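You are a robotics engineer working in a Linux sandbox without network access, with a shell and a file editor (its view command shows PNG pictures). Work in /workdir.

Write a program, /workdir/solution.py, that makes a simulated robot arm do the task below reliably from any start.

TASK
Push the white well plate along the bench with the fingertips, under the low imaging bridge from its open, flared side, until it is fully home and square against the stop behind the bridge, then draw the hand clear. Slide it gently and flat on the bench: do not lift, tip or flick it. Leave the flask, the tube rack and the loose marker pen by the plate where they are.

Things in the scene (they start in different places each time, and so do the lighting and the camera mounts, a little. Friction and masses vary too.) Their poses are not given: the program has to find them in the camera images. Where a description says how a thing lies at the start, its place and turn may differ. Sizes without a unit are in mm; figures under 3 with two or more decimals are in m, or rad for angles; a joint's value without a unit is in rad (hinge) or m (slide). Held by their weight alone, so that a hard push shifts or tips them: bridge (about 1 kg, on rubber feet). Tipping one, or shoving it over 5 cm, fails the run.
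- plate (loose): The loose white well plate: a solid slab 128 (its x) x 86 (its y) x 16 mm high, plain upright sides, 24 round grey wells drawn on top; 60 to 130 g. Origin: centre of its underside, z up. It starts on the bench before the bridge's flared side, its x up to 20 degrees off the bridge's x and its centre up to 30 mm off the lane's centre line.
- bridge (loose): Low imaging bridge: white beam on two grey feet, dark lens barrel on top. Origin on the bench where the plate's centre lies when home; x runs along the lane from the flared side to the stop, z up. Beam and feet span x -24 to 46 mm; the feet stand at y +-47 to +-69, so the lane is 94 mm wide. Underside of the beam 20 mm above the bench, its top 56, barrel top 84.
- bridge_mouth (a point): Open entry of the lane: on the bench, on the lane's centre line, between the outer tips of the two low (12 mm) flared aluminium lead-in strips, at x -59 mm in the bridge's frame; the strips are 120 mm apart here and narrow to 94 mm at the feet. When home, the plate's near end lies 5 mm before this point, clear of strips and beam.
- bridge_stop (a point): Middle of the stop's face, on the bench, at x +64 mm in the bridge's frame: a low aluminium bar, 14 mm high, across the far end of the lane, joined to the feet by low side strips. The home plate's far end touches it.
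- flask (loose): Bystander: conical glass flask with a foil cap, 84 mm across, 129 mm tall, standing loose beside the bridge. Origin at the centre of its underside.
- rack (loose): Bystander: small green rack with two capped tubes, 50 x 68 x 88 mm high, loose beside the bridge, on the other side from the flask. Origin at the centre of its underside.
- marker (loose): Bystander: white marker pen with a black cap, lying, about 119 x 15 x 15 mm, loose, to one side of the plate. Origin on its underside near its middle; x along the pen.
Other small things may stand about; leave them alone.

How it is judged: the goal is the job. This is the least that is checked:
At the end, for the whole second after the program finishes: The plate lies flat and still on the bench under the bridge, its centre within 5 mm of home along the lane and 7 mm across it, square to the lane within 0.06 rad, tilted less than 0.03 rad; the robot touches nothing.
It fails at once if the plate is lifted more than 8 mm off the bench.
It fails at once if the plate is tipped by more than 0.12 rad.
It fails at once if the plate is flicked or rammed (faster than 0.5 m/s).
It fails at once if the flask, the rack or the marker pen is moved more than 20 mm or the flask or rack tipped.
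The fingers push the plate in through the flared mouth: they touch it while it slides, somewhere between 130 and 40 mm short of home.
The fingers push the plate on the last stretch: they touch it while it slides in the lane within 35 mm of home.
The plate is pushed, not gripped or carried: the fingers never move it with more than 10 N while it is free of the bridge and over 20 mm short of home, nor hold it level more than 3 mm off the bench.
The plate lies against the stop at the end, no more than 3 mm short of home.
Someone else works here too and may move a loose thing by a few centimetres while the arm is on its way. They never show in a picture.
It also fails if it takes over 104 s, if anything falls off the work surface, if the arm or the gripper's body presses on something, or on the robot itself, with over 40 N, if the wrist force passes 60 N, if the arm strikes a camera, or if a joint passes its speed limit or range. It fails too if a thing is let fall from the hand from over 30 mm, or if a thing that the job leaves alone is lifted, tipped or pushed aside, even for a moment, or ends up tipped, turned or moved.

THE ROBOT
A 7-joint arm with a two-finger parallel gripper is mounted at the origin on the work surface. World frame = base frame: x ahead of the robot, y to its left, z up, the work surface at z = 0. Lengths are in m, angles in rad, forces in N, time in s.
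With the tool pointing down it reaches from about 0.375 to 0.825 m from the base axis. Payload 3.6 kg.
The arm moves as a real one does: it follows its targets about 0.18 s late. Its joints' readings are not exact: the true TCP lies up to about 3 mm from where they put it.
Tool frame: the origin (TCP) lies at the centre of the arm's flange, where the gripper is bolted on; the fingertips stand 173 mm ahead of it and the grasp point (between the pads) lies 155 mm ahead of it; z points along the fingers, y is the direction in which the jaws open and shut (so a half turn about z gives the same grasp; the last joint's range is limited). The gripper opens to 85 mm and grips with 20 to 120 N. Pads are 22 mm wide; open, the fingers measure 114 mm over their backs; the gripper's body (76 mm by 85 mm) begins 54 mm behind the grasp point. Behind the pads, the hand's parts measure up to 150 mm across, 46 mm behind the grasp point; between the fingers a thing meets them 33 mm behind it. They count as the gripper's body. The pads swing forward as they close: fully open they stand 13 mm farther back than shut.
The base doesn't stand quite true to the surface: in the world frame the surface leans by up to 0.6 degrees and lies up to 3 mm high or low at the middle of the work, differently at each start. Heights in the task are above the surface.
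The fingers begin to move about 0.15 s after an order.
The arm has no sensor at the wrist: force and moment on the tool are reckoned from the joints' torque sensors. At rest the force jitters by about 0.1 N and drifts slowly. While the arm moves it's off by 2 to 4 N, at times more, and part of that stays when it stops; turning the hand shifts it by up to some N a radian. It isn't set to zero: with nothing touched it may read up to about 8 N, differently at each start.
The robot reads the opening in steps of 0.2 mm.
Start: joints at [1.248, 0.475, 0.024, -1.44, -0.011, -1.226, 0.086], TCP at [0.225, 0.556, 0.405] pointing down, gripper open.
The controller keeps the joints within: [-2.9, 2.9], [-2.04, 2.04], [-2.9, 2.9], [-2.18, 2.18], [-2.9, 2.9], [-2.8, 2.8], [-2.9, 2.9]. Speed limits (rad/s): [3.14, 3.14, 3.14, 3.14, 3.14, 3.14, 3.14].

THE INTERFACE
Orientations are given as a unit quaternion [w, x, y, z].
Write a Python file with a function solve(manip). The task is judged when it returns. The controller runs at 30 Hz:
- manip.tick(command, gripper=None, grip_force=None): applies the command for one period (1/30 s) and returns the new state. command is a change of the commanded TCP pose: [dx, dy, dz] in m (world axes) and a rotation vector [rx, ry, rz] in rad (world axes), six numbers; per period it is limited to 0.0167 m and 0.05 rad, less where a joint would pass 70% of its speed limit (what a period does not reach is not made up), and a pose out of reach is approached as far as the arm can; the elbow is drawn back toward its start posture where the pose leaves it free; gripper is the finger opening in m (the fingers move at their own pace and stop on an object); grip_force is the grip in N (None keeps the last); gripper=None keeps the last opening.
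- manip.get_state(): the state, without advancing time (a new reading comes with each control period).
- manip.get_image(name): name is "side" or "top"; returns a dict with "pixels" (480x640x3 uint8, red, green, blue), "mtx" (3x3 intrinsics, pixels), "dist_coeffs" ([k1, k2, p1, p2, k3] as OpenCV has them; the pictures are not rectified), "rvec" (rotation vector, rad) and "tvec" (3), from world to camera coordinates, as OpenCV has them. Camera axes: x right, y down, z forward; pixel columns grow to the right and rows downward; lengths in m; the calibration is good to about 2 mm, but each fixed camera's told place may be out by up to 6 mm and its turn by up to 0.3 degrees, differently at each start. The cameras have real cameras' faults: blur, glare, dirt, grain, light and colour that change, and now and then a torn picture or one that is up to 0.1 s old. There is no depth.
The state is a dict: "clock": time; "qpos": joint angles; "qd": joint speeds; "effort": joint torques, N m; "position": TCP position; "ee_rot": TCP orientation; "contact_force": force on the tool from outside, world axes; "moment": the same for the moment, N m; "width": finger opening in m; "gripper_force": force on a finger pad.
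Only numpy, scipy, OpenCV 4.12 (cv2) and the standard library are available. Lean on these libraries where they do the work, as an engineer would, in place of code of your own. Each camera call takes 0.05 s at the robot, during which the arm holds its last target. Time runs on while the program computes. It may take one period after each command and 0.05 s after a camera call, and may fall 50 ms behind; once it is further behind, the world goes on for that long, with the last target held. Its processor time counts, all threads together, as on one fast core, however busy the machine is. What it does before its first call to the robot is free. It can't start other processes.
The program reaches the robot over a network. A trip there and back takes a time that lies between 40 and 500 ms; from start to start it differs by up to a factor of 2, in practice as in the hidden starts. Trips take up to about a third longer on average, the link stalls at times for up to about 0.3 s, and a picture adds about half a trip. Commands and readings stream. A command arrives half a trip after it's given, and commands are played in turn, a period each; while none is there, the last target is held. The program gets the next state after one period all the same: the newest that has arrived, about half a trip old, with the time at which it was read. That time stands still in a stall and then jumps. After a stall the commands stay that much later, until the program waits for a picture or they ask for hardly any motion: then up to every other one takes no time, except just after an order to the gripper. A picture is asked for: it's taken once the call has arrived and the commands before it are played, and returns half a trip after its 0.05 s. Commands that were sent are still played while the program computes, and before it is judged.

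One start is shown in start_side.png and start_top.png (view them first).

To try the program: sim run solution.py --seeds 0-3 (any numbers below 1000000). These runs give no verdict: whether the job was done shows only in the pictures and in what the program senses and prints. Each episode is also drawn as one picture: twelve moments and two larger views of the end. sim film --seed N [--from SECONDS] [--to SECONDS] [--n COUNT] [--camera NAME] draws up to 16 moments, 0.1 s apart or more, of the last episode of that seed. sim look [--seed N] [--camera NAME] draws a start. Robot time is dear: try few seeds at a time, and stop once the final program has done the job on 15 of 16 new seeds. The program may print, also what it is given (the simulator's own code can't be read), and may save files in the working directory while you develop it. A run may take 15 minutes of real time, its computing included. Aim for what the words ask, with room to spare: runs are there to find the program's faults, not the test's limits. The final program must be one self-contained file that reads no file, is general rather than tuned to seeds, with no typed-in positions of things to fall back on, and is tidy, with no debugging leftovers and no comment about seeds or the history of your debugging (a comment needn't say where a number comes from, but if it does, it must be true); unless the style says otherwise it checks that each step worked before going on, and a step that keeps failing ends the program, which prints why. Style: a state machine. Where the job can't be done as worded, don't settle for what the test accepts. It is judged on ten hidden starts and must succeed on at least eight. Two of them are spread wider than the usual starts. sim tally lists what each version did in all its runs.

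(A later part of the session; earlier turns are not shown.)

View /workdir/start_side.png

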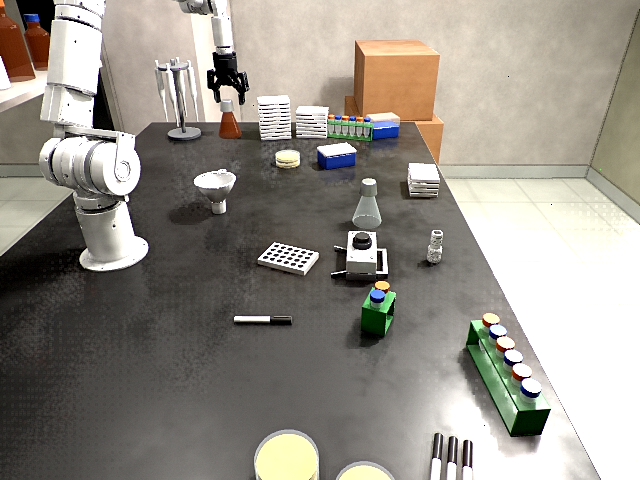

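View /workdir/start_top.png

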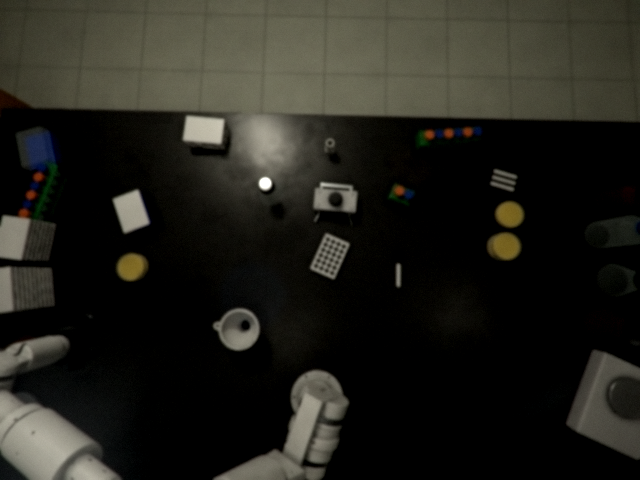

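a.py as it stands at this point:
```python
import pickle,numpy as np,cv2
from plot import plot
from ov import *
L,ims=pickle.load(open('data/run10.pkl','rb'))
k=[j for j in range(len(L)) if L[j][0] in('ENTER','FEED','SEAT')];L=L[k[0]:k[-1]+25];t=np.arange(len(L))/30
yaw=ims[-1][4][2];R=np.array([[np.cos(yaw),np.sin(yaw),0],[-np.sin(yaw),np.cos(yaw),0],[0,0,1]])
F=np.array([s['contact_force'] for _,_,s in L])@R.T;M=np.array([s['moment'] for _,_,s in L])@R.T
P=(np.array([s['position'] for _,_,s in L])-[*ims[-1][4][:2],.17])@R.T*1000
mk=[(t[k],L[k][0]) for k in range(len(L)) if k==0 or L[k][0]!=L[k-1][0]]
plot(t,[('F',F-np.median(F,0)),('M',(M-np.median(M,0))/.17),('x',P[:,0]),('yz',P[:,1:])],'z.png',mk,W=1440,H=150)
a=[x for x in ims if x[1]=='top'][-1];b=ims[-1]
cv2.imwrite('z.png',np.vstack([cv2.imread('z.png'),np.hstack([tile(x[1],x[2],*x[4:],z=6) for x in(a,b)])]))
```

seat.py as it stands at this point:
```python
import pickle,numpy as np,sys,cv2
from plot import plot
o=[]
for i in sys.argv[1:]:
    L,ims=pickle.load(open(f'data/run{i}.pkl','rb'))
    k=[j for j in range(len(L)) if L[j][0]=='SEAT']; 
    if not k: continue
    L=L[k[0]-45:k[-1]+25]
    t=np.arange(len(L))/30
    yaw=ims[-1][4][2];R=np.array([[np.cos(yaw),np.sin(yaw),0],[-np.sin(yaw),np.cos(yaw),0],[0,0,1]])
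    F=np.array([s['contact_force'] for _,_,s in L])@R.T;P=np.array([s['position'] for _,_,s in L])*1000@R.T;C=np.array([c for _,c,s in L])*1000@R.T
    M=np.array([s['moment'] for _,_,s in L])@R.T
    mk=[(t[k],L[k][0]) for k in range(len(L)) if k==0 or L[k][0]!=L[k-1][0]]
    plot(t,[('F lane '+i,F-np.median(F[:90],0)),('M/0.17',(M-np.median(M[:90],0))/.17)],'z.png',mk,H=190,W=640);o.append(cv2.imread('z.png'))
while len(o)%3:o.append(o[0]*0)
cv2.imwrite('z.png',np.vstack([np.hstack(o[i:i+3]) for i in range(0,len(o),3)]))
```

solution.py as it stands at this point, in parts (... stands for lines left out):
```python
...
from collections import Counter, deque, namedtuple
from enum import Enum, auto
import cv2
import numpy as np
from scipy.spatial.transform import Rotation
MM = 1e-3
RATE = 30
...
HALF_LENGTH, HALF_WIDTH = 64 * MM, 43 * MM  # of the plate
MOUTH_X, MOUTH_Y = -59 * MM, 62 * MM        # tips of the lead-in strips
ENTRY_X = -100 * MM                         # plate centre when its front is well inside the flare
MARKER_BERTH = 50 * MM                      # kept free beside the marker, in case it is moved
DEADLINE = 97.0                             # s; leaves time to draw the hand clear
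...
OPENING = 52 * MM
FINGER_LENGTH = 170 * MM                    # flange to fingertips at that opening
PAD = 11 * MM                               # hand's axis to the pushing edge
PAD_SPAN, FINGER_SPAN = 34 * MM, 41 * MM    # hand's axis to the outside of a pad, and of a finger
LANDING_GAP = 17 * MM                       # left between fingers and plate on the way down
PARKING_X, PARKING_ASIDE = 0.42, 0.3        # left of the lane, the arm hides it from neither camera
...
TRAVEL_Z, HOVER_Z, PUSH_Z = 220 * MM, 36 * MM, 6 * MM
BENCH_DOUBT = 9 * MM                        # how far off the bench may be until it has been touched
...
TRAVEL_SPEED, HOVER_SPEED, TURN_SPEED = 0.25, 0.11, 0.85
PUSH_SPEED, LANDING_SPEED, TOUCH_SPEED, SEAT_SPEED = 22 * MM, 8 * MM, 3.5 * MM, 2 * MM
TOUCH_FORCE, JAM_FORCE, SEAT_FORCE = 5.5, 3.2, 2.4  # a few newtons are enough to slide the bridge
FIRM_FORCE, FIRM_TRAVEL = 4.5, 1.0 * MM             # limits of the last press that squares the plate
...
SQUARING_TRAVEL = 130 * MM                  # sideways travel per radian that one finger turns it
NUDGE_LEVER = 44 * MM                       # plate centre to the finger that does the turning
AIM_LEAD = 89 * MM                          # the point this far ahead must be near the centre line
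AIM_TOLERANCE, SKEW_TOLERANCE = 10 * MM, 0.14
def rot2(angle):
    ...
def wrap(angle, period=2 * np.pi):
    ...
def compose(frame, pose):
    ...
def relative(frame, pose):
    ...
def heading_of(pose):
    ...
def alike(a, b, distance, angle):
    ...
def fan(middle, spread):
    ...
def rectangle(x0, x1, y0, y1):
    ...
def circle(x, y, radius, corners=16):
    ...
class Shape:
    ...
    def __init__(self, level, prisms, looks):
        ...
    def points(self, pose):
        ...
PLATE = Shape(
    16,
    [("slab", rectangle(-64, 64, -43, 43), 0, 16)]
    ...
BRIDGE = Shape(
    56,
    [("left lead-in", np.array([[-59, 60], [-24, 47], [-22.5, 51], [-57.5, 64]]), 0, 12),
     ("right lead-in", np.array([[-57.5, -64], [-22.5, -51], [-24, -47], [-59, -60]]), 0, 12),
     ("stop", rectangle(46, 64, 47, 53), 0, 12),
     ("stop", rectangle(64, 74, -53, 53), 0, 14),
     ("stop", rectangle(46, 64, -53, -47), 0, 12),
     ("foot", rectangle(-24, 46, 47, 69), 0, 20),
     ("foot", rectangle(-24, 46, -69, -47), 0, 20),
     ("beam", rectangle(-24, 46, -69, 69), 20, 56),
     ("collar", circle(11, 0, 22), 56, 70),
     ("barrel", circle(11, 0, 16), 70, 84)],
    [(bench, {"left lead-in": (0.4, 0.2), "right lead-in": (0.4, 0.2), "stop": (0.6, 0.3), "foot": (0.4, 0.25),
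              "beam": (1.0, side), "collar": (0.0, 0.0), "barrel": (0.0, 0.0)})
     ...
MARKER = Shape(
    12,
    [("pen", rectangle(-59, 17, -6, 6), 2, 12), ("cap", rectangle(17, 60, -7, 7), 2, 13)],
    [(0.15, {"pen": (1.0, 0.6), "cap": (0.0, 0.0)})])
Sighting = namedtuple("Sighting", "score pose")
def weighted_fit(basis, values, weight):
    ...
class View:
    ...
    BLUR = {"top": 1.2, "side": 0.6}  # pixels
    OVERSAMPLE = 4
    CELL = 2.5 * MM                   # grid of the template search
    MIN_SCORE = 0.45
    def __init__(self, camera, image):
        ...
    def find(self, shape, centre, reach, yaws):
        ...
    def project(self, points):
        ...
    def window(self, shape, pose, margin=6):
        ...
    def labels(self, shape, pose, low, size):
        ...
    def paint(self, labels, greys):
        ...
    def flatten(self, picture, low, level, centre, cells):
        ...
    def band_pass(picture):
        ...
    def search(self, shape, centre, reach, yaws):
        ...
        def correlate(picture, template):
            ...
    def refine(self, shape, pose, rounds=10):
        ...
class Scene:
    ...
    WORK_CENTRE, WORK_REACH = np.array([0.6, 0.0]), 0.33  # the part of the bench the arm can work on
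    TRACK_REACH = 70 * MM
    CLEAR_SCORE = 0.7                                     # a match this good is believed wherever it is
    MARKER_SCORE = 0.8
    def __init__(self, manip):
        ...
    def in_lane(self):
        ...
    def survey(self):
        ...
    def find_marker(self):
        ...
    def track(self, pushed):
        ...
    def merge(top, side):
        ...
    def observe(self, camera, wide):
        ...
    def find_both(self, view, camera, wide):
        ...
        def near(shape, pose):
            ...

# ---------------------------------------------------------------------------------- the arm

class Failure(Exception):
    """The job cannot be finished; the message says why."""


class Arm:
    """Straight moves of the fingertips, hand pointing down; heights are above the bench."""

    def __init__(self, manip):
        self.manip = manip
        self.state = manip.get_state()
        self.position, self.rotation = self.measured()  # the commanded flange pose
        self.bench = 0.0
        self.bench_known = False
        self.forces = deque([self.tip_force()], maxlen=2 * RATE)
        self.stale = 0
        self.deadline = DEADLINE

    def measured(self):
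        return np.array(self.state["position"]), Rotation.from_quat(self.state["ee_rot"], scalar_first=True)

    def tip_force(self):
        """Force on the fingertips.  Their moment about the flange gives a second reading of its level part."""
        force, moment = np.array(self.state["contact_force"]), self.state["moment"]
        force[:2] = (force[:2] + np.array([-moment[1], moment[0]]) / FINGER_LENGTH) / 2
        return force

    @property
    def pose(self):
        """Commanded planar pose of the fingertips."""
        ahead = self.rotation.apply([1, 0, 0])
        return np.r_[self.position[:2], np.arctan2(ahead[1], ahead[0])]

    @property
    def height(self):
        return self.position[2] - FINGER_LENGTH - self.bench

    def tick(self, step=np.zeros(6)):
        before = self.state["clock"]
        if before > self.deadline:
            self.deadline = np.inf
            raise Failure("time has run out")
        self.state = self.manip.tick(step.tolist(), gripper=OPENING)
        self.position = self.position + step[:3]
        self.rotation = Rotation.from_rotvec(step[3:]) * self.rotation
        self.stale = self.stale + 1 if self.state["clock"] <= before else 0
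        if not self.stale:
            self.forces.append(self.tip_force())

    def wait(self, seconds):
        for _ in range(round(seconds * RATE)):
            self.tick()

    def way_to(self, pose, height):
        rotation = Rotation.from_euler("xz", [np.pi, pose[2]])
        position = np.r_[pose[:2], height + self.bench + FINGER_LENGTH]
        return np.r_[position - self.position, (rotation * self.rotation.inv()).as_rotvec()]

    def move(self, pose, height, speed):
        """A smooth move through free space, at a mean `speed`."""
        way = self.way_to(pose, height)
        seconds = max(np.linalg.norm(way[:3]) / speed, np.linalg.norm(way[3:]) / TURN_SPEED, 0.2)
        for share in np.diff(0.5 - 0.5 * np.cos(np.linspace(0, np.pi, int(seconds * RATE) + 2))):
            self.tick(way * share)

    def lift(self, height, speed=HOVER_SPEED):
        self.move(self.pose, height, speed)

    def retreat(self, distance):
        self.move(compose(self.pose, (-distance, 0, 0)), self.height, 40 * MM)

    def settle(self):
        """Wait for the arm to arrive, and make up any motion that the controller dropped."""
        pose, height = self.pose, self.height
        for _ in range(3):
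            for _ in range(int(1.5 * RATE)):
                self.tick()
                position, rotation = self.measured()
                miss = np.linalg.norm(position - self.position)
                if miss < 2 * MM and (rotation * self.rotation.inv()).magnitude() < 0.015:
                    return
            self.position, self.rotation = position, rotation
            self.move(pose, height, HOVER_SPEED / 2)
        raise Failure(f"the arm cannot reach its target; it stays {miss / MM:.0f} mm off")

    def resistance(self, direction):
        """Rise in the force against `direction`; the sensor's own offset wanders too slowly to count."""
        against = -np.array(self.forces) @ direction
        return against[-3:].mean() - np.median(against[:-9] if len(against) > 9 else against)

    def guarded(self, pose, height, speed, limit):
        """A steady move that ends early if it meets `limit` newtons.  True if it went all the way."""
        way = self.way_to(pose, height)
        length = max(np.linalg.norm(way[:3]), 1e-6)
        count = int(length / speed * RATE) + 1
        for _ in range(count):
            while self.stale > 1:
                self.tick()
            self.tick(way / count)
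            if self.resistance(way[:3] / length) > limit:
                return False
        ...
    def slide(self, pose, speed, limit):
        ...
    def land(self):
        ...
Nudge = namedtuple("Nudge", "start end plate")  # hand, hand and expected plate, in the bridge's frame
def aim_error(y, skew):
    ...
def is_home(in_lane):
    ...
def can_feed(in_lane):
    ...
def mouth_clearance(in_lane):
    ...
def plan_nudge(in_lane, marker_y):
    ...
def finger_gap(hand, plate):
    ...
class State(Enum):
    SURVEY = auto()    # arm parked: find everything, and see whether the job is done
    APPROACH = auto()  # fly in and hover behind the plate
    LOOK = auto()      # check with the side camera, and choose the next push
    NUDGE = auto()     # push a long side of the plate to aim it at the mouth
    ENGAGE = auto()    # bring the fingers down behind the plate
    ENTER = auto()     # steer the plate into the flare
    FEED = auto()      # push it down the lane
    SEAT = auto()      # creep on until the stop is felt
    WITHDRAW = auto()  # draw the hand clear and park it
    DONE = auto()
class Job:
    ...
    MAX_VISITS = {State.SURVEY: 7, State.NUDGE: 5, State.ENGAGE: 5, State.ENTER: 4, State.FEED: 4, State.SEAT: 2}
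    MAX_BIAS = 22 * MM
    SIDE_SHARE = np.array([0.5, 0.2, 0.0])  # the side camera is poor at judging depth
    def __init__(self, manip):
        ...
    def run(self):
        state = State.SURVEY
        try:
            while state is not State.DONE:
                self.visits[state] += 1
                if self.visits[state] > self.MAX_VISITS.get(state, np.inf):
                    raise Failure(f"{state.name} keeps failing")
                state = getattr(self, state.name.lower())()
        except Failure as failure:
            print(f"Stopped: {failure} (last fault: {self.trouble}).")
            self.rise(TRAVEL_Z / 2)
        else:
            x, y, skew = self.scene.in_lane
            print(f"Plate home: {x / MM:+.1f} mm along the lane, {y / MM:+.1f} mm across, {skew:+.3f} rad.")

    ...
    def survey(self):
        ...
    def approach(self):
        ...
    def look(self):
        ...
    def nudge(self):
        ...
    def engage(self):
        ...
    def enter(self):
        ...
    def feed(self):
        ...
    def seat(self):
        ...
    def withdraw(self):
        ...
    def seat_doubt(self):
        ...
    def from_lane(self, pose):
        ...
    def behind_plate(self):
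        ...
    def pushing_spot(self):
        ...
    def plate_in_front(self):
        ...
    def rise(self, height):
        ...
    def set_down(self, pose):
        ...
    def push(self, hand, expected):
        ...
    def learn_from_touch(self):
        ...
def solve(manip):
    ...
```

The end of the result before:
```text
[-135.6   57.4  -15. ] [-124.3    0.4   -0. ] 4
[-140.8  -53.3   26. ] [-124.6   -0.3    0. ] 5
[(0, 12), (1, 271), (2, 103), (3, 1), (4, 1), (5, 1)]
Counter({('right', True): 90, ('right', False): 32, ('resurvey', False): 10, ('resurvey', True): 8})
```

```bash
cd /workdir; mk(){ cat solution.py tail.py > $1; cat >> $1; }
mk s1.py <<'E'
_s=Job.survey
def sv(self):
    r=_s(self)
    if self.visits[State.SURVEY]==1: self.scene.plate=self.scene.plate+[.032,-.02,.1]
    return r
Job.survey=sv
E
mk s2.py <<'E'
_s=Job.survey
def sv(self):
    r=_s(self)
    if self.visits[State.SURVEY]==1: self.scene.bridge=self.scene.bridge+[-.015,.03,-.08]
    return r
Job.survey=sv
E
mk s3.py <<'E'
_p=plan_nudge;_n=[0]
def plan_nudge(l,m):
    _n[0]+=1
    if _n[0]>1: return _p(l,m)
    return Nudge(compose(l,(.06,.073,-np.pi/2)),compose(l,(.06,.018,-np.pi/2)),l+[0,-.022,-.2])
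E
for p in "s1 5" "s2 2" "s3 12"; do set -- $p; sim run $1.py --seeds $2 | grep -v -E "FEED|printed" & done; wait
```

```text
seed 12: stopped at 23.32 s: the arm or the gripper's body pressed on something with over 40 N (arm upper2 on table_c0) (23.32 s, 1.97 s of it while the program computed)
  peaks (forces smoothed over 0.04 s; joint_speed as a share of its limit): {'wrist_N': 14.05, 'joint_speed': 0.7}
      3.0 SURVEY   rel [-175.2  -19.4  -15.2] B [580.5 192.1 -11.3] bias [-5.3  0.1] bench 0.0  [-10.6   0.3   0.7]
      7.2 APPROACH rel [-175.2  -19.4  -15.2] B [580.5 192.1 -11.3] bias [-5.3  0.1] bench 0.0  
      8.2 LOOK     rel [-174.5  -20.2  -15.1] B [580.5 192.1 -11.3] bias [-5.3  0.1] bench 0.0  
     19.8 NUDGE    rel [-174.5  -42.2  -26.6] B [580.5 192.1 -11.3] bias [-5.3  0.1] bench 0.9  
     20.8 LOOK     rel [-189.8  -44.9  -27.1] B [580.5 192.1 -11.3] bias [-6.1 -1.6] bench 0.9  
    log 23
seed 12 drawn, picture: /workdir/pics/film_46_12.png
1 run
seed 5: ran (62.48 s, 4.11 s of it while the program computed)
  peaks (forces smoothed over 0.04 s; joint_speed as a share of its limit): {'wrist_N': 22.94, 'joint_speed': 0.45}
      2.9 SURVEY   rel [-149.3  -22.4  -12.6] B [613.6 176.1  -7.6] bias [-1.1  1.2] bench 0.0  [-2.2  5.9  0.9]
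      6.7 APPROACH rel [-149.3  -22.4  -12.6] B [613.6 176.1  -7.6] bias [-1.1  1.2] bench 0.0  
      7.8 LOOK     rel [-149.3  -22.4  -12.6] B [613.6 176.1  -7.6] bias [-1.1  1.2] bench 0.0 the side camera lost the plate or the bridge 
     10.6 WITHDRAW rel [-149.3  -22.4  -12.6] B [613.6 176.1  -7.6] bias [-1.1  1.2] bench 0.0 the side camera lost the plate or the bridge 
     12.8 SURVEY   rel [-184.    -8.4  -18.7] B [613.7 176.3  -7.7] bias [-1.1  1.2] bench 0.0 the side camera lost the plate or the bridge [-2.2  5.9  0.9]
     15.8 APPROACH rel [-184.    -8.4  -18.7] B [613.7 176.3  -7.7] bias [-1.1  1.2] bench 0.0 the side camera lost the plate or the bridge 
     17.0 LOOK     rel [-184.    -8.4  -18.7] B [613.7 176.3  -7.7] bias [-1.1  1.2] bench 0.0 the side camera lost the plate or the bridge 
     30.9 NUDGE    rel [-192.6   17.6   -7.2] B [613.7 176.3  -7.7] bias [-1.1  1.2] bench 0.8 the side camera lost the plate or the bridge 
     31.9 LOOK     rel [-191.    13.7   -6.7] B [613.7 176.3  -7.7] bias [-0.7  4.1] bench 0.8 the side camera lost the plate or the bridge 
     34.8 ENGAGE   rel [-191.    13.7   -6.7] B [613.7 176.3  -7.7] bias [-0.7  4.1] bench 0.8 the side camera lost the plate or the bridge 
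     35.8 LOOK     rel [-191.    13.7   -6.7] B [613.7 176.3  -7.7] bias [-0.7  4.1] bench 0.8 the side camera lost the plate or the bridge 
     41.5 ENTER    rel [-100.   -0.    0.] B [613.7 176.3  -7.7] bias [-0.7  4.1] bench 0.8 the side camera lost the plate or the bridge 
     42.6 LOOK     rel [-99.6   4.3  -1.2] B [613.7 176.3  -7.7] bias [-0.3  4.1] bench 0.8 the side camera lost the plate or the bridge 
     55.5 SEAT     rel [0. 0. 0.] B [613.7 176.3  -7.7] bias [-0.3  4.1] bench 0.8 the side camera lost the plate or the bridge 
     58.8 WITHDRAW rel [0. 0. 0.] B [613.7 176.3  -7.7] bias [-0.3  4.1] bench 0.8 the side camera lost the plate or the bridge 
     61.1 SURVEY   rel [-1.   2.   1.1] B [622.2 174.   -8.8] bias [-0.3  4.1] bench 0.8 the side camera lost the plate or the bridge [-2.2  5.9  0.9]
    Plate home: -1.0 mm along the lane, +2.0 mm across, +0.019 rad.
    log 24
seed 5 drawn, picture: /workdir/pics/film_47_5.png
1 run
seed 2: ran (65.23 s, 4.5 s of it while the program computed)
  peaks (forces smoothed over 0.04 s; joint_speed as a share of its limit): {'wrist_N': 20.77, 'joint_speed': 0.41}
      2.5 SURVEY   rel [-143.7  -24.1  -13.4] B [630.6  25.6 -18.5] bias [-1.5  0.4] bench 0.0  [-3.1  1.8  0.3]
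      7.7 APPROACH rel [-143.7  -24.1  -13.4] B [630.6  25.6 -18.5] bias [-1.5  0.4] bench 0.0  
      8.7 LOOK     rel [-143.7  -24.1  -13.4] B [630.6  25.6 -18.5] bias [-1.5  0.4] bench 0.0 the side camera lost the plate or the bridge 
     11.1 WITHDRAW rel [-143.7  -24.1  -13.4] B [630.6  25.6 -18.5] bias [-1.5  0.4] bench 0.0 the side camera lost the plate or the bridge 
     12.7 SURVEY   rel [-166.9   12.8  -18. ] B [645.6  -4.3 -13.9] bias [-1.5  0.4] bench 0.0 the side camera lost the plate or the bridge [-3.1  1.8  0.3]
     15.3 APPROACH rel [-166.9   12.8  -18. ] B [645.6  -4.3 -13.9] bias [-1.5  0.4] bench 0.0 the side camera lost the plate or the bridge 
     16.2 LOOK     rel [-166.6   12.1  -18. ] B [645.6  -4.3 -13.9] bias [-1.5  0.4] bench 0.0 the side camera lost the plate or the bridge 
     29.7 NUDGE    rel [-171.6   27.1  -11.4] B [645.6  -4.3 -13.9] bias [-1.5  0.4] bench -0.2 the side camera lost the plate or the bridge 
     30.7 LOOK     rel [-172.5   27.3  -11.4] B [645.6  -4.3 -13.9] bias [-1.7 -0.3] bench -0.2 the side camera lost the plate or the bridge 
     38.2 NUDGE    rel [-163.9    0.3    0. ] B [645.6  -4.3 -13.9] bias [-1.7 -0.3] bench -0.2 the side camera lost the plate or the bridge 
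     39.2 LOOK     rel [-163.2    1.1   -0.5] B [645.6  -4.3 -13.9] bias [-2.  -1.4] bench -0.2 the side camera lost the plate or the bridge 
     43.9 ENGAGE   rel [-163.2    1.1   -0.5] B [645.6  -4.3 -13.9] bias [-2.  -1.4] bench -0.2 the side camera lost the plate or the bridge 
     44.8 LOOK     rel [-163.4    1.2   -0.6] B [645.6  -4.3 -13.9] bias [-2.  -1.4] bench -0.2 the side camera lost the plate or the bridge 
     48.8 ENTER    rel [-100.    0.    0.] B [645.6  -4.3 -13.9] bias [-2.  -1.4] bench -0.2 the side camera lost the plate or the bridge 
     49.7 LOOK     rel [-94.    0.5  -0.7] B [645.6  -4.3 -13.9] bias [-7.4 -0.1] bench -0.2 the side camera lost the plate or the bridge 
     58.9 SEAT     rel [0. 0. 0.] B [645.6  -4.3 -13.9] bias [-7.4 -0.1] bench -0.2 the side camera lost the plate or the bridge 
     62.1 WITHDRAW rel [0. 0. 0.] B [645.6  -4.3 -13.9] bias [-7.4 -0.1] bench -0.2 the side camera lost the plate or the bridge 
     63.8 SURVEY   rel [ 0.6 -1.8 -0.1] B [645.1  -5.  -13.7] bias [-7.4 -0.1] bench -0.2 the side camera lost the plate or the bridge [-3.1  1.8  0.3]
    Plate home: +0.6 mm along the lane, -1.8 mm across, -0.002 rad.
    log 25
seed 2 drawn, picture: /workdir/pics/film_45_2.png
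1 run
```

```bash
cd /workdir; cat > a.py <<'E'
import pickle,numpy as np,glob
np.set_printoptions(precision=2,suppress=True,linewidth=200)
L,_=pickle.load(open('data/run23.pkl','rb'))
for tag,c,s in L[-110::5]+L[-1:]: print(tag,'%.1f'%s['clock'],c*1000,s['position']*1000,s['qpos'])
for a in range(len(glob.glob('data/run*.pkl'))):
    L,_=pickle.load(open(f'data/run{a}.pkl','rb'));Q=np.array([s['qpos'] for _,_,s in L]);P=np.array([s['position'] for _,_,s in L])
    print(a,'rmin %.3f'%np.hypot(P[:,0],P[:,1]).min(),Q.min(0),Q.max(0))
E
python3 a.py; python3 seat.py 24 15 19; cp z.png z2.png
```

View /workdir/pics/film_46_12.png

View /workdir/z2.png

```text
NUDGE 18.6 [468.65 209.63 176.89] [472.31 218.32 178.58] [ 0.58  0.65 -0.08 -1.87  0.08 -0.64  2.48]
NUDGE 18.8 [467.02 206.34 176.89] [470.68 215.03 178.57] [ 0.57  0.64 -0.08 -1.87  0.08 -0.63  2.48]
NUDGE 18.9 [465.39 203.06 176.89] [469.05 211.74 178.57] [ 0.57  0.64 -0.08 -1.88  0.08 -0.63  2.47]
NUDGE 19.1 [463.76 199.78 176.89] [467.42 208.46 178.57] [ 0.56  0.63 -0.08 -1.89  0.08 -0.63  2.47]
NUDGE 19.3 [462.13 196.49 176.89] [465.79 205.2  178.57] [ 0.56  0.63 -0.08 -1.9   0.08 -0.62  2.46]
NUDGE 19.4 [463.43 199.12 176.89] [464.15 201.99 178.56] [ 0.56  0.63 -0.08 -1.91  0.08 -0.62  2.46]
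NUDGE 19.6 [464.47 201.21 180.4 ] [462.55 198.86 178.55] [ 0.55  0.62 -0.08 -1.91  0.08 -0.61  2.45]
NUDGE 19.8 [464.47 201.21 203.38] [462.28 198.32 178.55] [ 0.55  0.62 -0.08 -1.91  0.08 -0.61  2.46]
NUDGE 20.9 [464.23 200.98 206.89] [464.27 202.21 208.5 ] [ 0.56  0.58 -0.08 -1.89  0.07 -0.68  2.47]
NUDGE 21.1 [462.77 199.6  206.89] [464.29 202.19 208.54] [ 0.56  0.58 -0.08 -1.89  0.07 -0.68  2.47]
NUDGE 21.2 [460.02 197.   206.89] [464.31 201.79 208.84] [ 0.56  0.58 -0.08 -1.89  0.07 -0.68  2.48]
NUDGE 21.4 [456.05 193.24 206.89] [463.63 200.96 209.45] [ 0.57  0.58 -0.09 -1.89  0.08 -0.68  2.51]
NUDGE 21.6 [450.94 188.4  206.89] [460.53 198.21 209.2 ] [ 0.58  0.58 -0.11 -1.9   0.1  -0.68  2.56]
NUDGE 21.7 [444.82 182.61 206.89] [456.57 194.49 209.19] [ 0.59  0.57 -0.14 -1.9   0.12 -0.67  2.64]
NUDGE 21.9 [437.84 176.   206.89] [451.47 189.67 209.29] [ 0.62  0.57 -0.17 -1.91  0.15 -0.67  2.73]
NUDGE 22.1 [430.15 168.73 206.89] [445.44 183.58 211.38] [ 0.66  0.58 -0.24 -1.92  0.22 -0.67  2.82]
NUDGE 22.2 [421.95 160.96 206.89] [436.2  175.48 209.92] [ 0.76  0.62 -0.39 -1.91  0.36 -0.69  2.87]
NUDGE 22.4 [413.42 152.89 206.89] [428.46 167.62 208.82] [ 0.87  0.69 -0.58 -1.89  0.56 -0.74  2.88]
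NUDGE 22.6 [404.77 144.7  206.89] [419.76 158.88 207.81] [ 0.98  0.8  -0.8  -1.87  0.78 -0.84  2.89]
NUDGE 22.7 [396.2  136.59 206.89] [410.58 149.29 207.03] [ 1.07  0.97 -1.05 -1.86  1.03 -1.01  2.89]
NUDGE 22.9 [387.92 128.75 206.89] [402.09 142.88 207.69] [ 1.11  1.23 -1.35 -1.86  1.29 -1.3   2.89]
NUDGE 23.1 [380.12 121.36 206.89] [398.84 135.36 212.28] [ 1.06  1.52 -1.65 -1.88  1.5  -1.65  2.89]
NUDGE 23.2 [374.35 115.9  206.89] [398.19 127.28 220.73] [ 0.95  1.74 -1.9  -1.9   1.65 -1.94  2.89]
0 rmin 0.367 [ 0.1   0.11 -0.52 -2.14 -0.01 -1.23 -0.57] [ 1.25  0.71  0.03 -1.44  0.36 -0.47  0.74]
1 rmin 0.341 [-0.42  0.1  -0.78 -2.18 -0.01 -1.22 -0.6 ] [ 1.25  0.81  0.03 -1.44  0.77 -0.54  2.03]
2 rmin 0.399 [-0.45  0.22 -0.48 -2.1  -0.31 -1.22 -1.29] [ 1.25  0.73  0.4  -1.44  0.47 -0.53  2.04]
3 rmin 0.413 [ 0.14  0.21 -0.43 -2.09 -0.03 -1.22  0.08] [ 1.25  0.72  0.07 -1.44  0.28 -0.5   0.76]
4 rmin 0.355 [ 0.04  0.13 -0.64 -2.18 -0.02 -1.23 -1.42] [ 1.25  0.68  0.07 -1.44  0.68 -0.46  0.77]
5 rmin 0.415 [ 0.26  0.23 -0.56 -2.16 -0.09 -1.24 -1.18] [ 1.25  0.67  0.11 -1.35  0.55 -0.47  1.06]
6 rmin 0.337 [ 0.32  0.09 -0.81 -2.18 -0.03 -1.22 -0.21] [ 1.25  0.83  0.06 -1.44  0.8  -0.54  2.08]
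7 rmin 0.339 [-0.06  0.06 -0.62 -2.18 -0.01 -1.22 -1.94] [ 1.25  0.71  0.03 -1.44  0.71 -0.53  0.72]
8 rmin 0.346 [-0.12  0.09 -0.63 -2.17 -0.02 -1.22 -1.83] [ 1.24  0.71  0.05 -1.44  0.72 -0.52  0.73]
9 rmin 0.346 [-0.12  0.09 -0.64 -2.17 -0.02 -1.22 -1.83] [ 1.24  0.71  0.05 -1.44  0.72 -0.52  0.73]
10 rmin 0.416 [ 0.28  0.23 -0.57 -2.15 -0.09 -1.24 -1.17] [ 1.25  0.7   0.11 -1.36  0.56 -0.47  1.06]
11 rmin 0.314 [-0.03 -0.   -0.93 -2.18 -0.02 -1.23 -1.16] [ 1.25  0.83  0.06 -1.44  0.92 -0.51  0.82]
12 rmin 0.380 [ 0.09  0.19 -0.54 -2.18 -0.04 -1.23  0.08] [ 1.25  0.72  0.1  -1.44  0.51 -0.45  2.09]
13 rmin 0.397 [ 0.49  0.2  -0.62 -2.18 -0.06 -1.26 -1.1 ] [ 1.26  0.68  0.1  -1.32  0.63 -0.43  1.16]
14 rmin 0.354 [-0.12  0.09 -0.57 -2.16 -0.04 -1.22 -1.59] [ 1.25  0.7   0.11 -1.44  0.57 -0.53  0.74]
15 rmin 0.354 [-0.12  0.09 -0.57 -2.16 -0.03 -1.22 -1.59] [ 1.25  0.7   0.1  -1.44  0.57 -0.53  0.74]
16 rmin 0.362 [ 0.09  0.13 -0.66 -2.18 -0.03 -1.22 -0.13] [ 1.25  0.74  0.09 -1.44  0.64 -0.49  1.87]
17 rmin 0.399 [ 0.33  0.26 -0.44 -2.17 -0.07 -1.23  0.09] [ 1.25  0.73  0.1  -1.44  0.42 -0.46  2.3 ]
18 rmin 0.366 [ 0.01  0.11 -0.65 -2.18 -0.02 -1.23 -0.64] [ 1.25  0.74  0.06 -1.44  0.63 -0.45  1.5 ]
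19 rmin 0.343 [-0.26  0.06 -0.75 -2.18 -0.03 -1.23 -1.92] [ 1.24  0.79  0.08 -1.44  0.71 -0.46  1.46]
20 rmin 0.324 [-0.27  0.03 -0.69 -2.17 -0.02 -1.23 -2.05] [ 1.25  0.71  0.06 -1.44  0.74 -0.54  0.73]
21 rmin 0.305 [-0.49 -0.02 -0.75 -2.11 -0.05 -1.22 -2.06] [ 1.25  0.71  0.14 -1.44  0.53 -0.54  0.75]
22 rmin 0.332 [-0.38  0.05 -0.85 -2.18 -0.04 -1.22 -1.98] [ 1.24  0.81  0.11 -1.44  0.83 -0.46  1.15]
23 rmin 0.403 [ 0.55  0.2  -1.9  -2.12 -0.01 -1.94  0.08] [ 1.25  1.74  0.03 -1.44  1.65 -0.56  2.89]
24 rmin 0.416 [ 0.26  0.2  -0.57 -2.16 -0.1  -1.24 -1.17] [ 1.25  0.71  0.13 -1.34  0.56 -0.47  1.12]
25 rmin 0.400 [-0.14  0.21 -0.68 -2.17 -0.16 -1.22 -1.37] [ 1.25  0.81  0.2  -1.44  0.66 -0.45  1.97]
```

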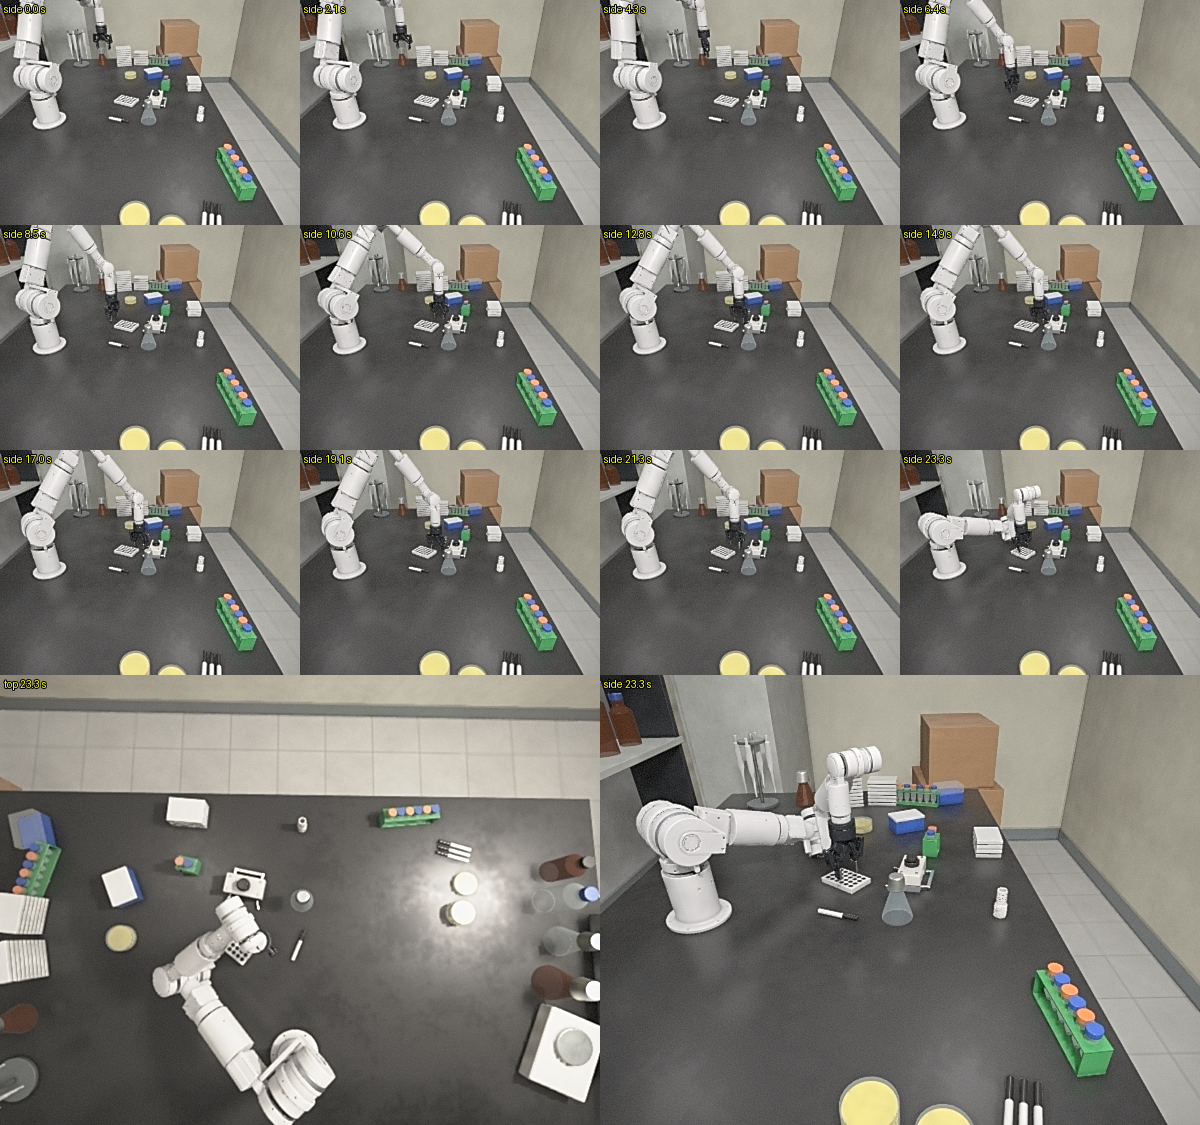

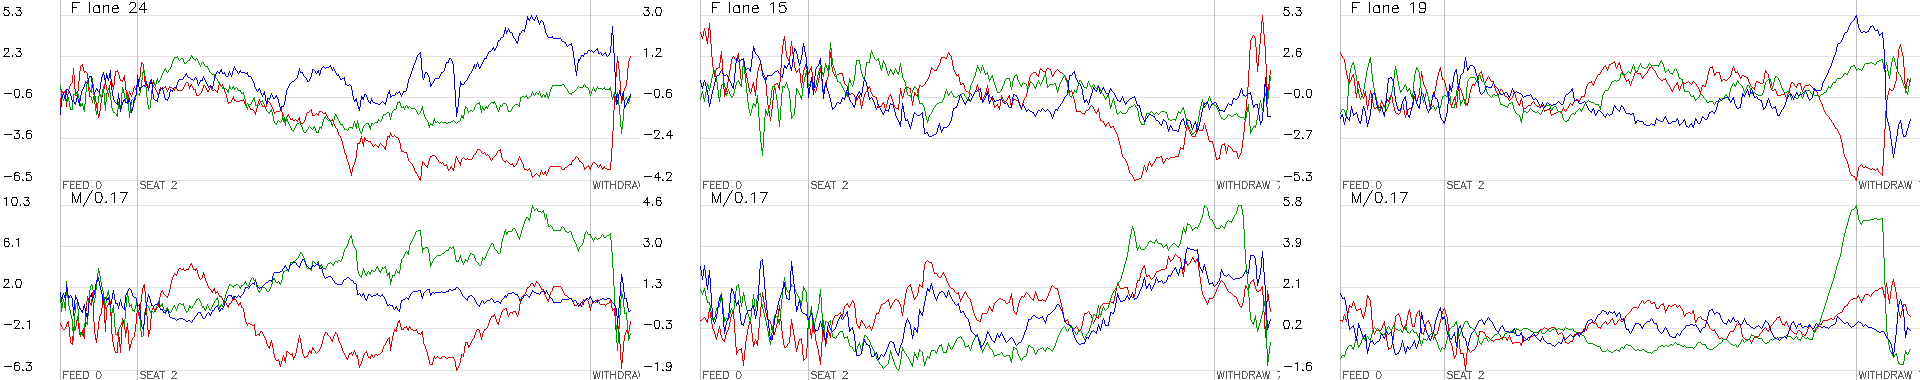

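```bash
cd /workdir; python3 - <<'E'
s=open('solution.py').read()
def rep(a,b):
    global s
    assert s.count(a)==1,a
    s=s.replace(a,b)
def between(a,b,new):
    global s
    i=s.index(a);j=s.index(b,i);s=s[:i]+new+s[j:]
between("class Arm:","    def settle(self):",'''class Arm:
    """Moves the fingertips, with the hand pointing down; heights are above the bench."""

    MAX_WRIST_TURN = 2.0  # at its limit, the last joint leaves the turning to the elbow, which then dives
    MAX_SHOULDER = 1.25   # keeps the upper arm well above the things on the bench

    def __init__(self, manip):
        self.manip = manip
        self.state = manip.get_state()
        self.position, self.rotation = self.measured()  # the commanded flange pose
        self.flip = 0.0                                 # flange's yaw less the pushing direction: half turns
        self.bench = 0.0
        self.bench_known = False
        self.forces = deque([self.tip_force()], maxlen=4 * RATE)
        self.stale = 0
        self.watchful = True

    def measured(self):
        return np.array(self.state["position"]), Rotation.from_quat(self.state["ee_rot"], scalar_first=True)

    def tip_force(self):
        """Force on the fingertips.  Their moment about the flange gives a second reading of its level part."""
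        force, moment = np.array(self.state["contact_force"]), self.state["moment"]
        force[:2] = (force[:2] + np.array([-moment[1], moment[0]]) / FINGER_LENGTH) / 2
        return force

    @property
    def flange_yaw(self):
        ahead = self.rotation.apply([1, 0, 0])
        return np.arctan2(ahead[1], ahead[0])

    @property
    def pose(self):
        """Commanded planar pose of the fingertips."""
        return np.r_[self.position[:2], wrap(self.flange_yaw - self.flip)]

    @property
    def height(self):
        return self.position[2] - FINGER_LENGTH - self.bench

    def tick(self, step=np.zeros(6)):
        before = self.state["clock"]
        if self.watchful and before > DEADLINE:
            raise Failure("time has run out")
        if self.watchful and self.state["qpos"][1] > self.MAX_SHOULDER:
            raise Failure("the upper arm is sinking towards the bench")
        self.state = self.manip.tick(step.tolist(), gripper=OPENING)
        self.position = self.position + step[:3]
        self.rotation = Rotation.from_rotvec(step[3:]) * self.rotation
        self.stale = self.stale + 1 if self.state["clock"] <= before else 0
        if not self.stale:
            self.forces.append(self.tip_force())

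    def wait(self, seconds):
        for _ in range(round(seconds * RATE)):
            self.tick()

    def way_to(self, pose, height):
        rotation = Rotation.from_euler("xz", [np.pi, pose[2] + self.flip])
        position = np.r_[pose[:2], height + self.bench + FINGER_LENGTH]
        return np.r_[position - self.position, (rotation * self.rotation.inv()).as_rotvec()]

    def move(self, pose, height, speed):
        """A smooth move through free space at a mean `speed`, on an arc about the base.

        The hand pushes equally well with either face, so it turns the shorter way unless that
        would wind the wrist too far.
        """
        def polar(point):
            return np.array([np.hypot(*point[:2]), np.arctan2(point[1], point[0])])

        start = np.r_[polar(self.position), self.height, self.flange_yaw]
        yaw = start[3] + wrap(pose[2] - start[3], np.pi)
        goal = np.r_[polar(pose), height, yaw]
        if abs(yaw - goal[1]) > self.MAX_WRIST_TURN and self.height > HOVER_Z / 2:
            goal[3] -= np.sign(yaw - goal[1]) * np.pi
        self.flip = goal[3] - pose[2]
        distance = np.linalg.norm(self.way_to(pose, height)[:3])
        seconds = max(distance / speed, abs(goal[3] - start[3]) / TURN_SPEED, 0.2)
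        for share in 0.5 - 0.5 * np.cos(np.linspace(0, np.pi, int(seconds * RATE) + 2)[1:]):
            radius, bearing, z, yaw = start + share * (goal - start)
            self.tick(self.way_to(np.array([radius * np.cos(bearing), radius * np.sin(bearing), yaw - self.flip]), z))

    def lift(self, height, speed=HOVER_SPEED):
        self.move(self.pose, height, speed)

    def retreat(self, distance):
        self.move(compose(self.pose, (-distance, 0, 0)), self.height, 40 * MM)

''')
rep('''            self.rise(TRAVEL_Z / 2)''','''            self.arm.watchful = False
            self.rise(TRAVEL_Z / 2)''')
open('solution.py','w').write(s)
E
cat solution.py > s4.py; cat >> s4.py <<'E'
np.set_printoptions(precision=2,suppress=True)
def solve(manip):
    a=Arm(manip);az=-.3
    at=lambda r,y=0:np.array([r*np.cos(az),r*np.sin(az),y])
    a.move(at(.34),TRAVEL_Z,.25);a.lift(HOVER_Z,.15)
    for r,y in((.34,0),(.31,0),(.29,0),(.27,0),(.25,0),(.33,1.57),(.33,-1.57),(.28,0)):
        a.move(at(r,y),HOVER_Z,.08);a.settle();print(r,y,a.state['clock'],a.state['qpos'],a.state['position'],a.state['contact_force'])
E
sim run s4.py --seeds 19
cat > a.py <<'E'
import pickle,glob,numpy as np
np.set_printoptions(precision=1,suppress=True,linewidth=220)
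runs=[pickle.load(open(f'data/run{a}.pkl','rb'))[0] for a in range(len(glob.glob('data/run*.pkl'))) if a not in(5,8,23)]
for W in (60,120,180):
  out=[]
  for L in runs:
    w=.5;F=np.array([s['contact_force'] for _,_,s in L]);M=np.array([s['moment'] for _,_,s in L]);F[:,:2]=(1-w)*F[:,:2]+w*np.c_[-M[:,1],M[:,0]]/.17
    C=np.array([c for _,c,_ in L]);D=np.diff(C,axis=0,prepend=C[:1]);v=np.linalg.norm(D,axis=1)*30000
    def r(k,d): ag=-F[max(0,k-W+1):k+1]@d/np.linalg.norm(d);return ag[-3:].mean()-np.median(ag[:-9])
    push=max(r(k,D[k]) for k in range(60,len(L)) if abs(v[k]-v[k-1])<.01 and v[k]>15 and abs(D[k,2])<1e-5)
    land=max(r(k,D[k]) for k in range(60,len(L)) if abs(v[k]-v[k-1])<.01 and 6<v[k]<11 and abs(D[k,2])>1e-5)
    ks=[k for k in range(len(L)) if L[k][0]=='SEAT'];d=D[ks[1]];rs=np.array([r(k,d) for k in ks+list(range(ks[-1],ks[-1]+8))])
    f=(rs>2.4).argmax();out.append((push,land,rs[:max(1,f-20)].max(),f/30))
  o=np.array(out);print(W,'push noise',o[:,0],'\n land',o[:,1],'\n seat noise',o[:,2],'\n first',o[:,3])
E
python3 a.py
```

```text
seed 19: stopped at 6.43 s: the program stopped with an error, or used up its computing time (6.43 s)
  peaks (forces smoothed over 0.04 s; joint_speed as a share of its limit): {'wrist_N': 1.76, 'joint_speed': 0.54}
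  printed:
    Traceback (most recent call last):
      File "/workdir/s4.py", line 851, in solve
        a.move(at(r,y),HOVER_Z,.08);a.settle();print(r,y,a.state['clock'],a.state['qpos'],a.state['position'],a.state['contact_force'])
                                    ~~~~~~~~^^
      File "/workdir/s4.py", line 510, in settle
        self.tick()
        ~~~~~~~~~^^
      File "/workdir/s4.py", line 461, in tick
        raise Failure("the upper arm is sinking towards the bench")
    program.Failure: the upper arm is sinking towards the bench
    0.34 0 4.2917 [ 0.34  0.57 -0.67 -2.18  0.64 -0.59 -0.81] [ 0.32 -0.1   0.21] [-0.39 -1.22  3.3 ]
    0.31 0 5.1333 [ 0.53  0.81 -1.04 -2.18  1.04 -0.8  -1.21] [ 0.3  -0.09  0.2 ] [ 0.35 -2.27  2.49]
seed 19 drawn, picture: /workdir/pics/film_48_19.png
1 run
60 push noise [1.3 3.  1.3 1.9 1.9 2.  1.8 1.9 3.4 1.3 1.1 0.7 0.9 0.9 1.5 1.3 2.1 2.  2.3 0.5 2.2 3.4 1.6] 
 land [1.4 1.3 2.2 1.9 2.1 3.1 2.4 1.7 1.9 1.5 3.8 3.2 1.8 1.8 1.7 1.8 1.6 2.  2.8 1.7 2.2 2.  3.3] 
 seat noise [1.1 0.3 0.5 1.5 1.3 1.3 0.6 1.3 3.  1.1 0.5 0.4 0.5 0.3 0.8 0.9 1.5 0.8 2.1 0.3 0.6 2.3 0.6] 
 first [3.3 2.5 3.4 4.1 3.8 3.7 4.1 6.  0.  4.5 4.9 5.1 4.4 4.3 4.  4.2 4.6 5.6 4.8 4.5 5.4 4.  5. ]
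120 push noise [1.8 3.  1.3 1.7 1.9 2.7 1.5 1.8 3.4 1.3 1.1 0.7 2.6 1.4 1.4 1.2 2.2 2.3 2.5 1.5 2.2 4.4 1.4] 
 land [1.6 1.8 2.1 2.1 2.1 2.4 2.6 1.4 1.8 1.6 2.9 2.6 1.5 1.5 1.6 2.4 1.6 2.  2.9 1.6 2.3 2.1 3.3] 
 seat noise [1.  0.5 0.4 0.9 1.2 1.6 0.7 1.4 3.  0.9 0.6 0.4 0.3 0.3 0.8 0.9 1.6 0.7 2.1 0.3 0.4 1.6 0.5] 
 first [3.4 2.5 3.4 4.1 3.8 3.7 4.1 6.  0.  4.4 4.9 5.1 4.3 4.3 4.  4.1 4.6 5.6 4.8 4.5 5.4 2.8 5. ]
180 push noise [1.9 2.7 1.5 1.6 2.2 2.2 1.6 1.9 3.4 1.4 1.3 0.7 2.5 1.  1.2 1.1 2.5 2.6 2.4 0.7 2.2 3.4 1.5] 
 land [1.7 1.8 1.6 2.  2.  2.5 2.6 1.3 1.8 1.8 2.9 2.2 1.7 1.7 1.4 2.  1.7 2.  3.2 1.7 2.2 2.  3.1] 
 seat noise [0.8 0.5 0.4 0.8 1.2 1.6 0.6 1.3 3.1 0.8 0.7 0.3 0.4 0.4 0.9 1.  1.6 0.9 2.  0.3 0.1 1.6 0.6] 
 first [3.4 2.5 3.4 4.1 3.8 3.7 4.1 6.  0.  4.5 4.9 5.1 4.4 4.3 4.  4.1 4.6 5.6 4.8 4.5 5.5 2.8 5. ]
```

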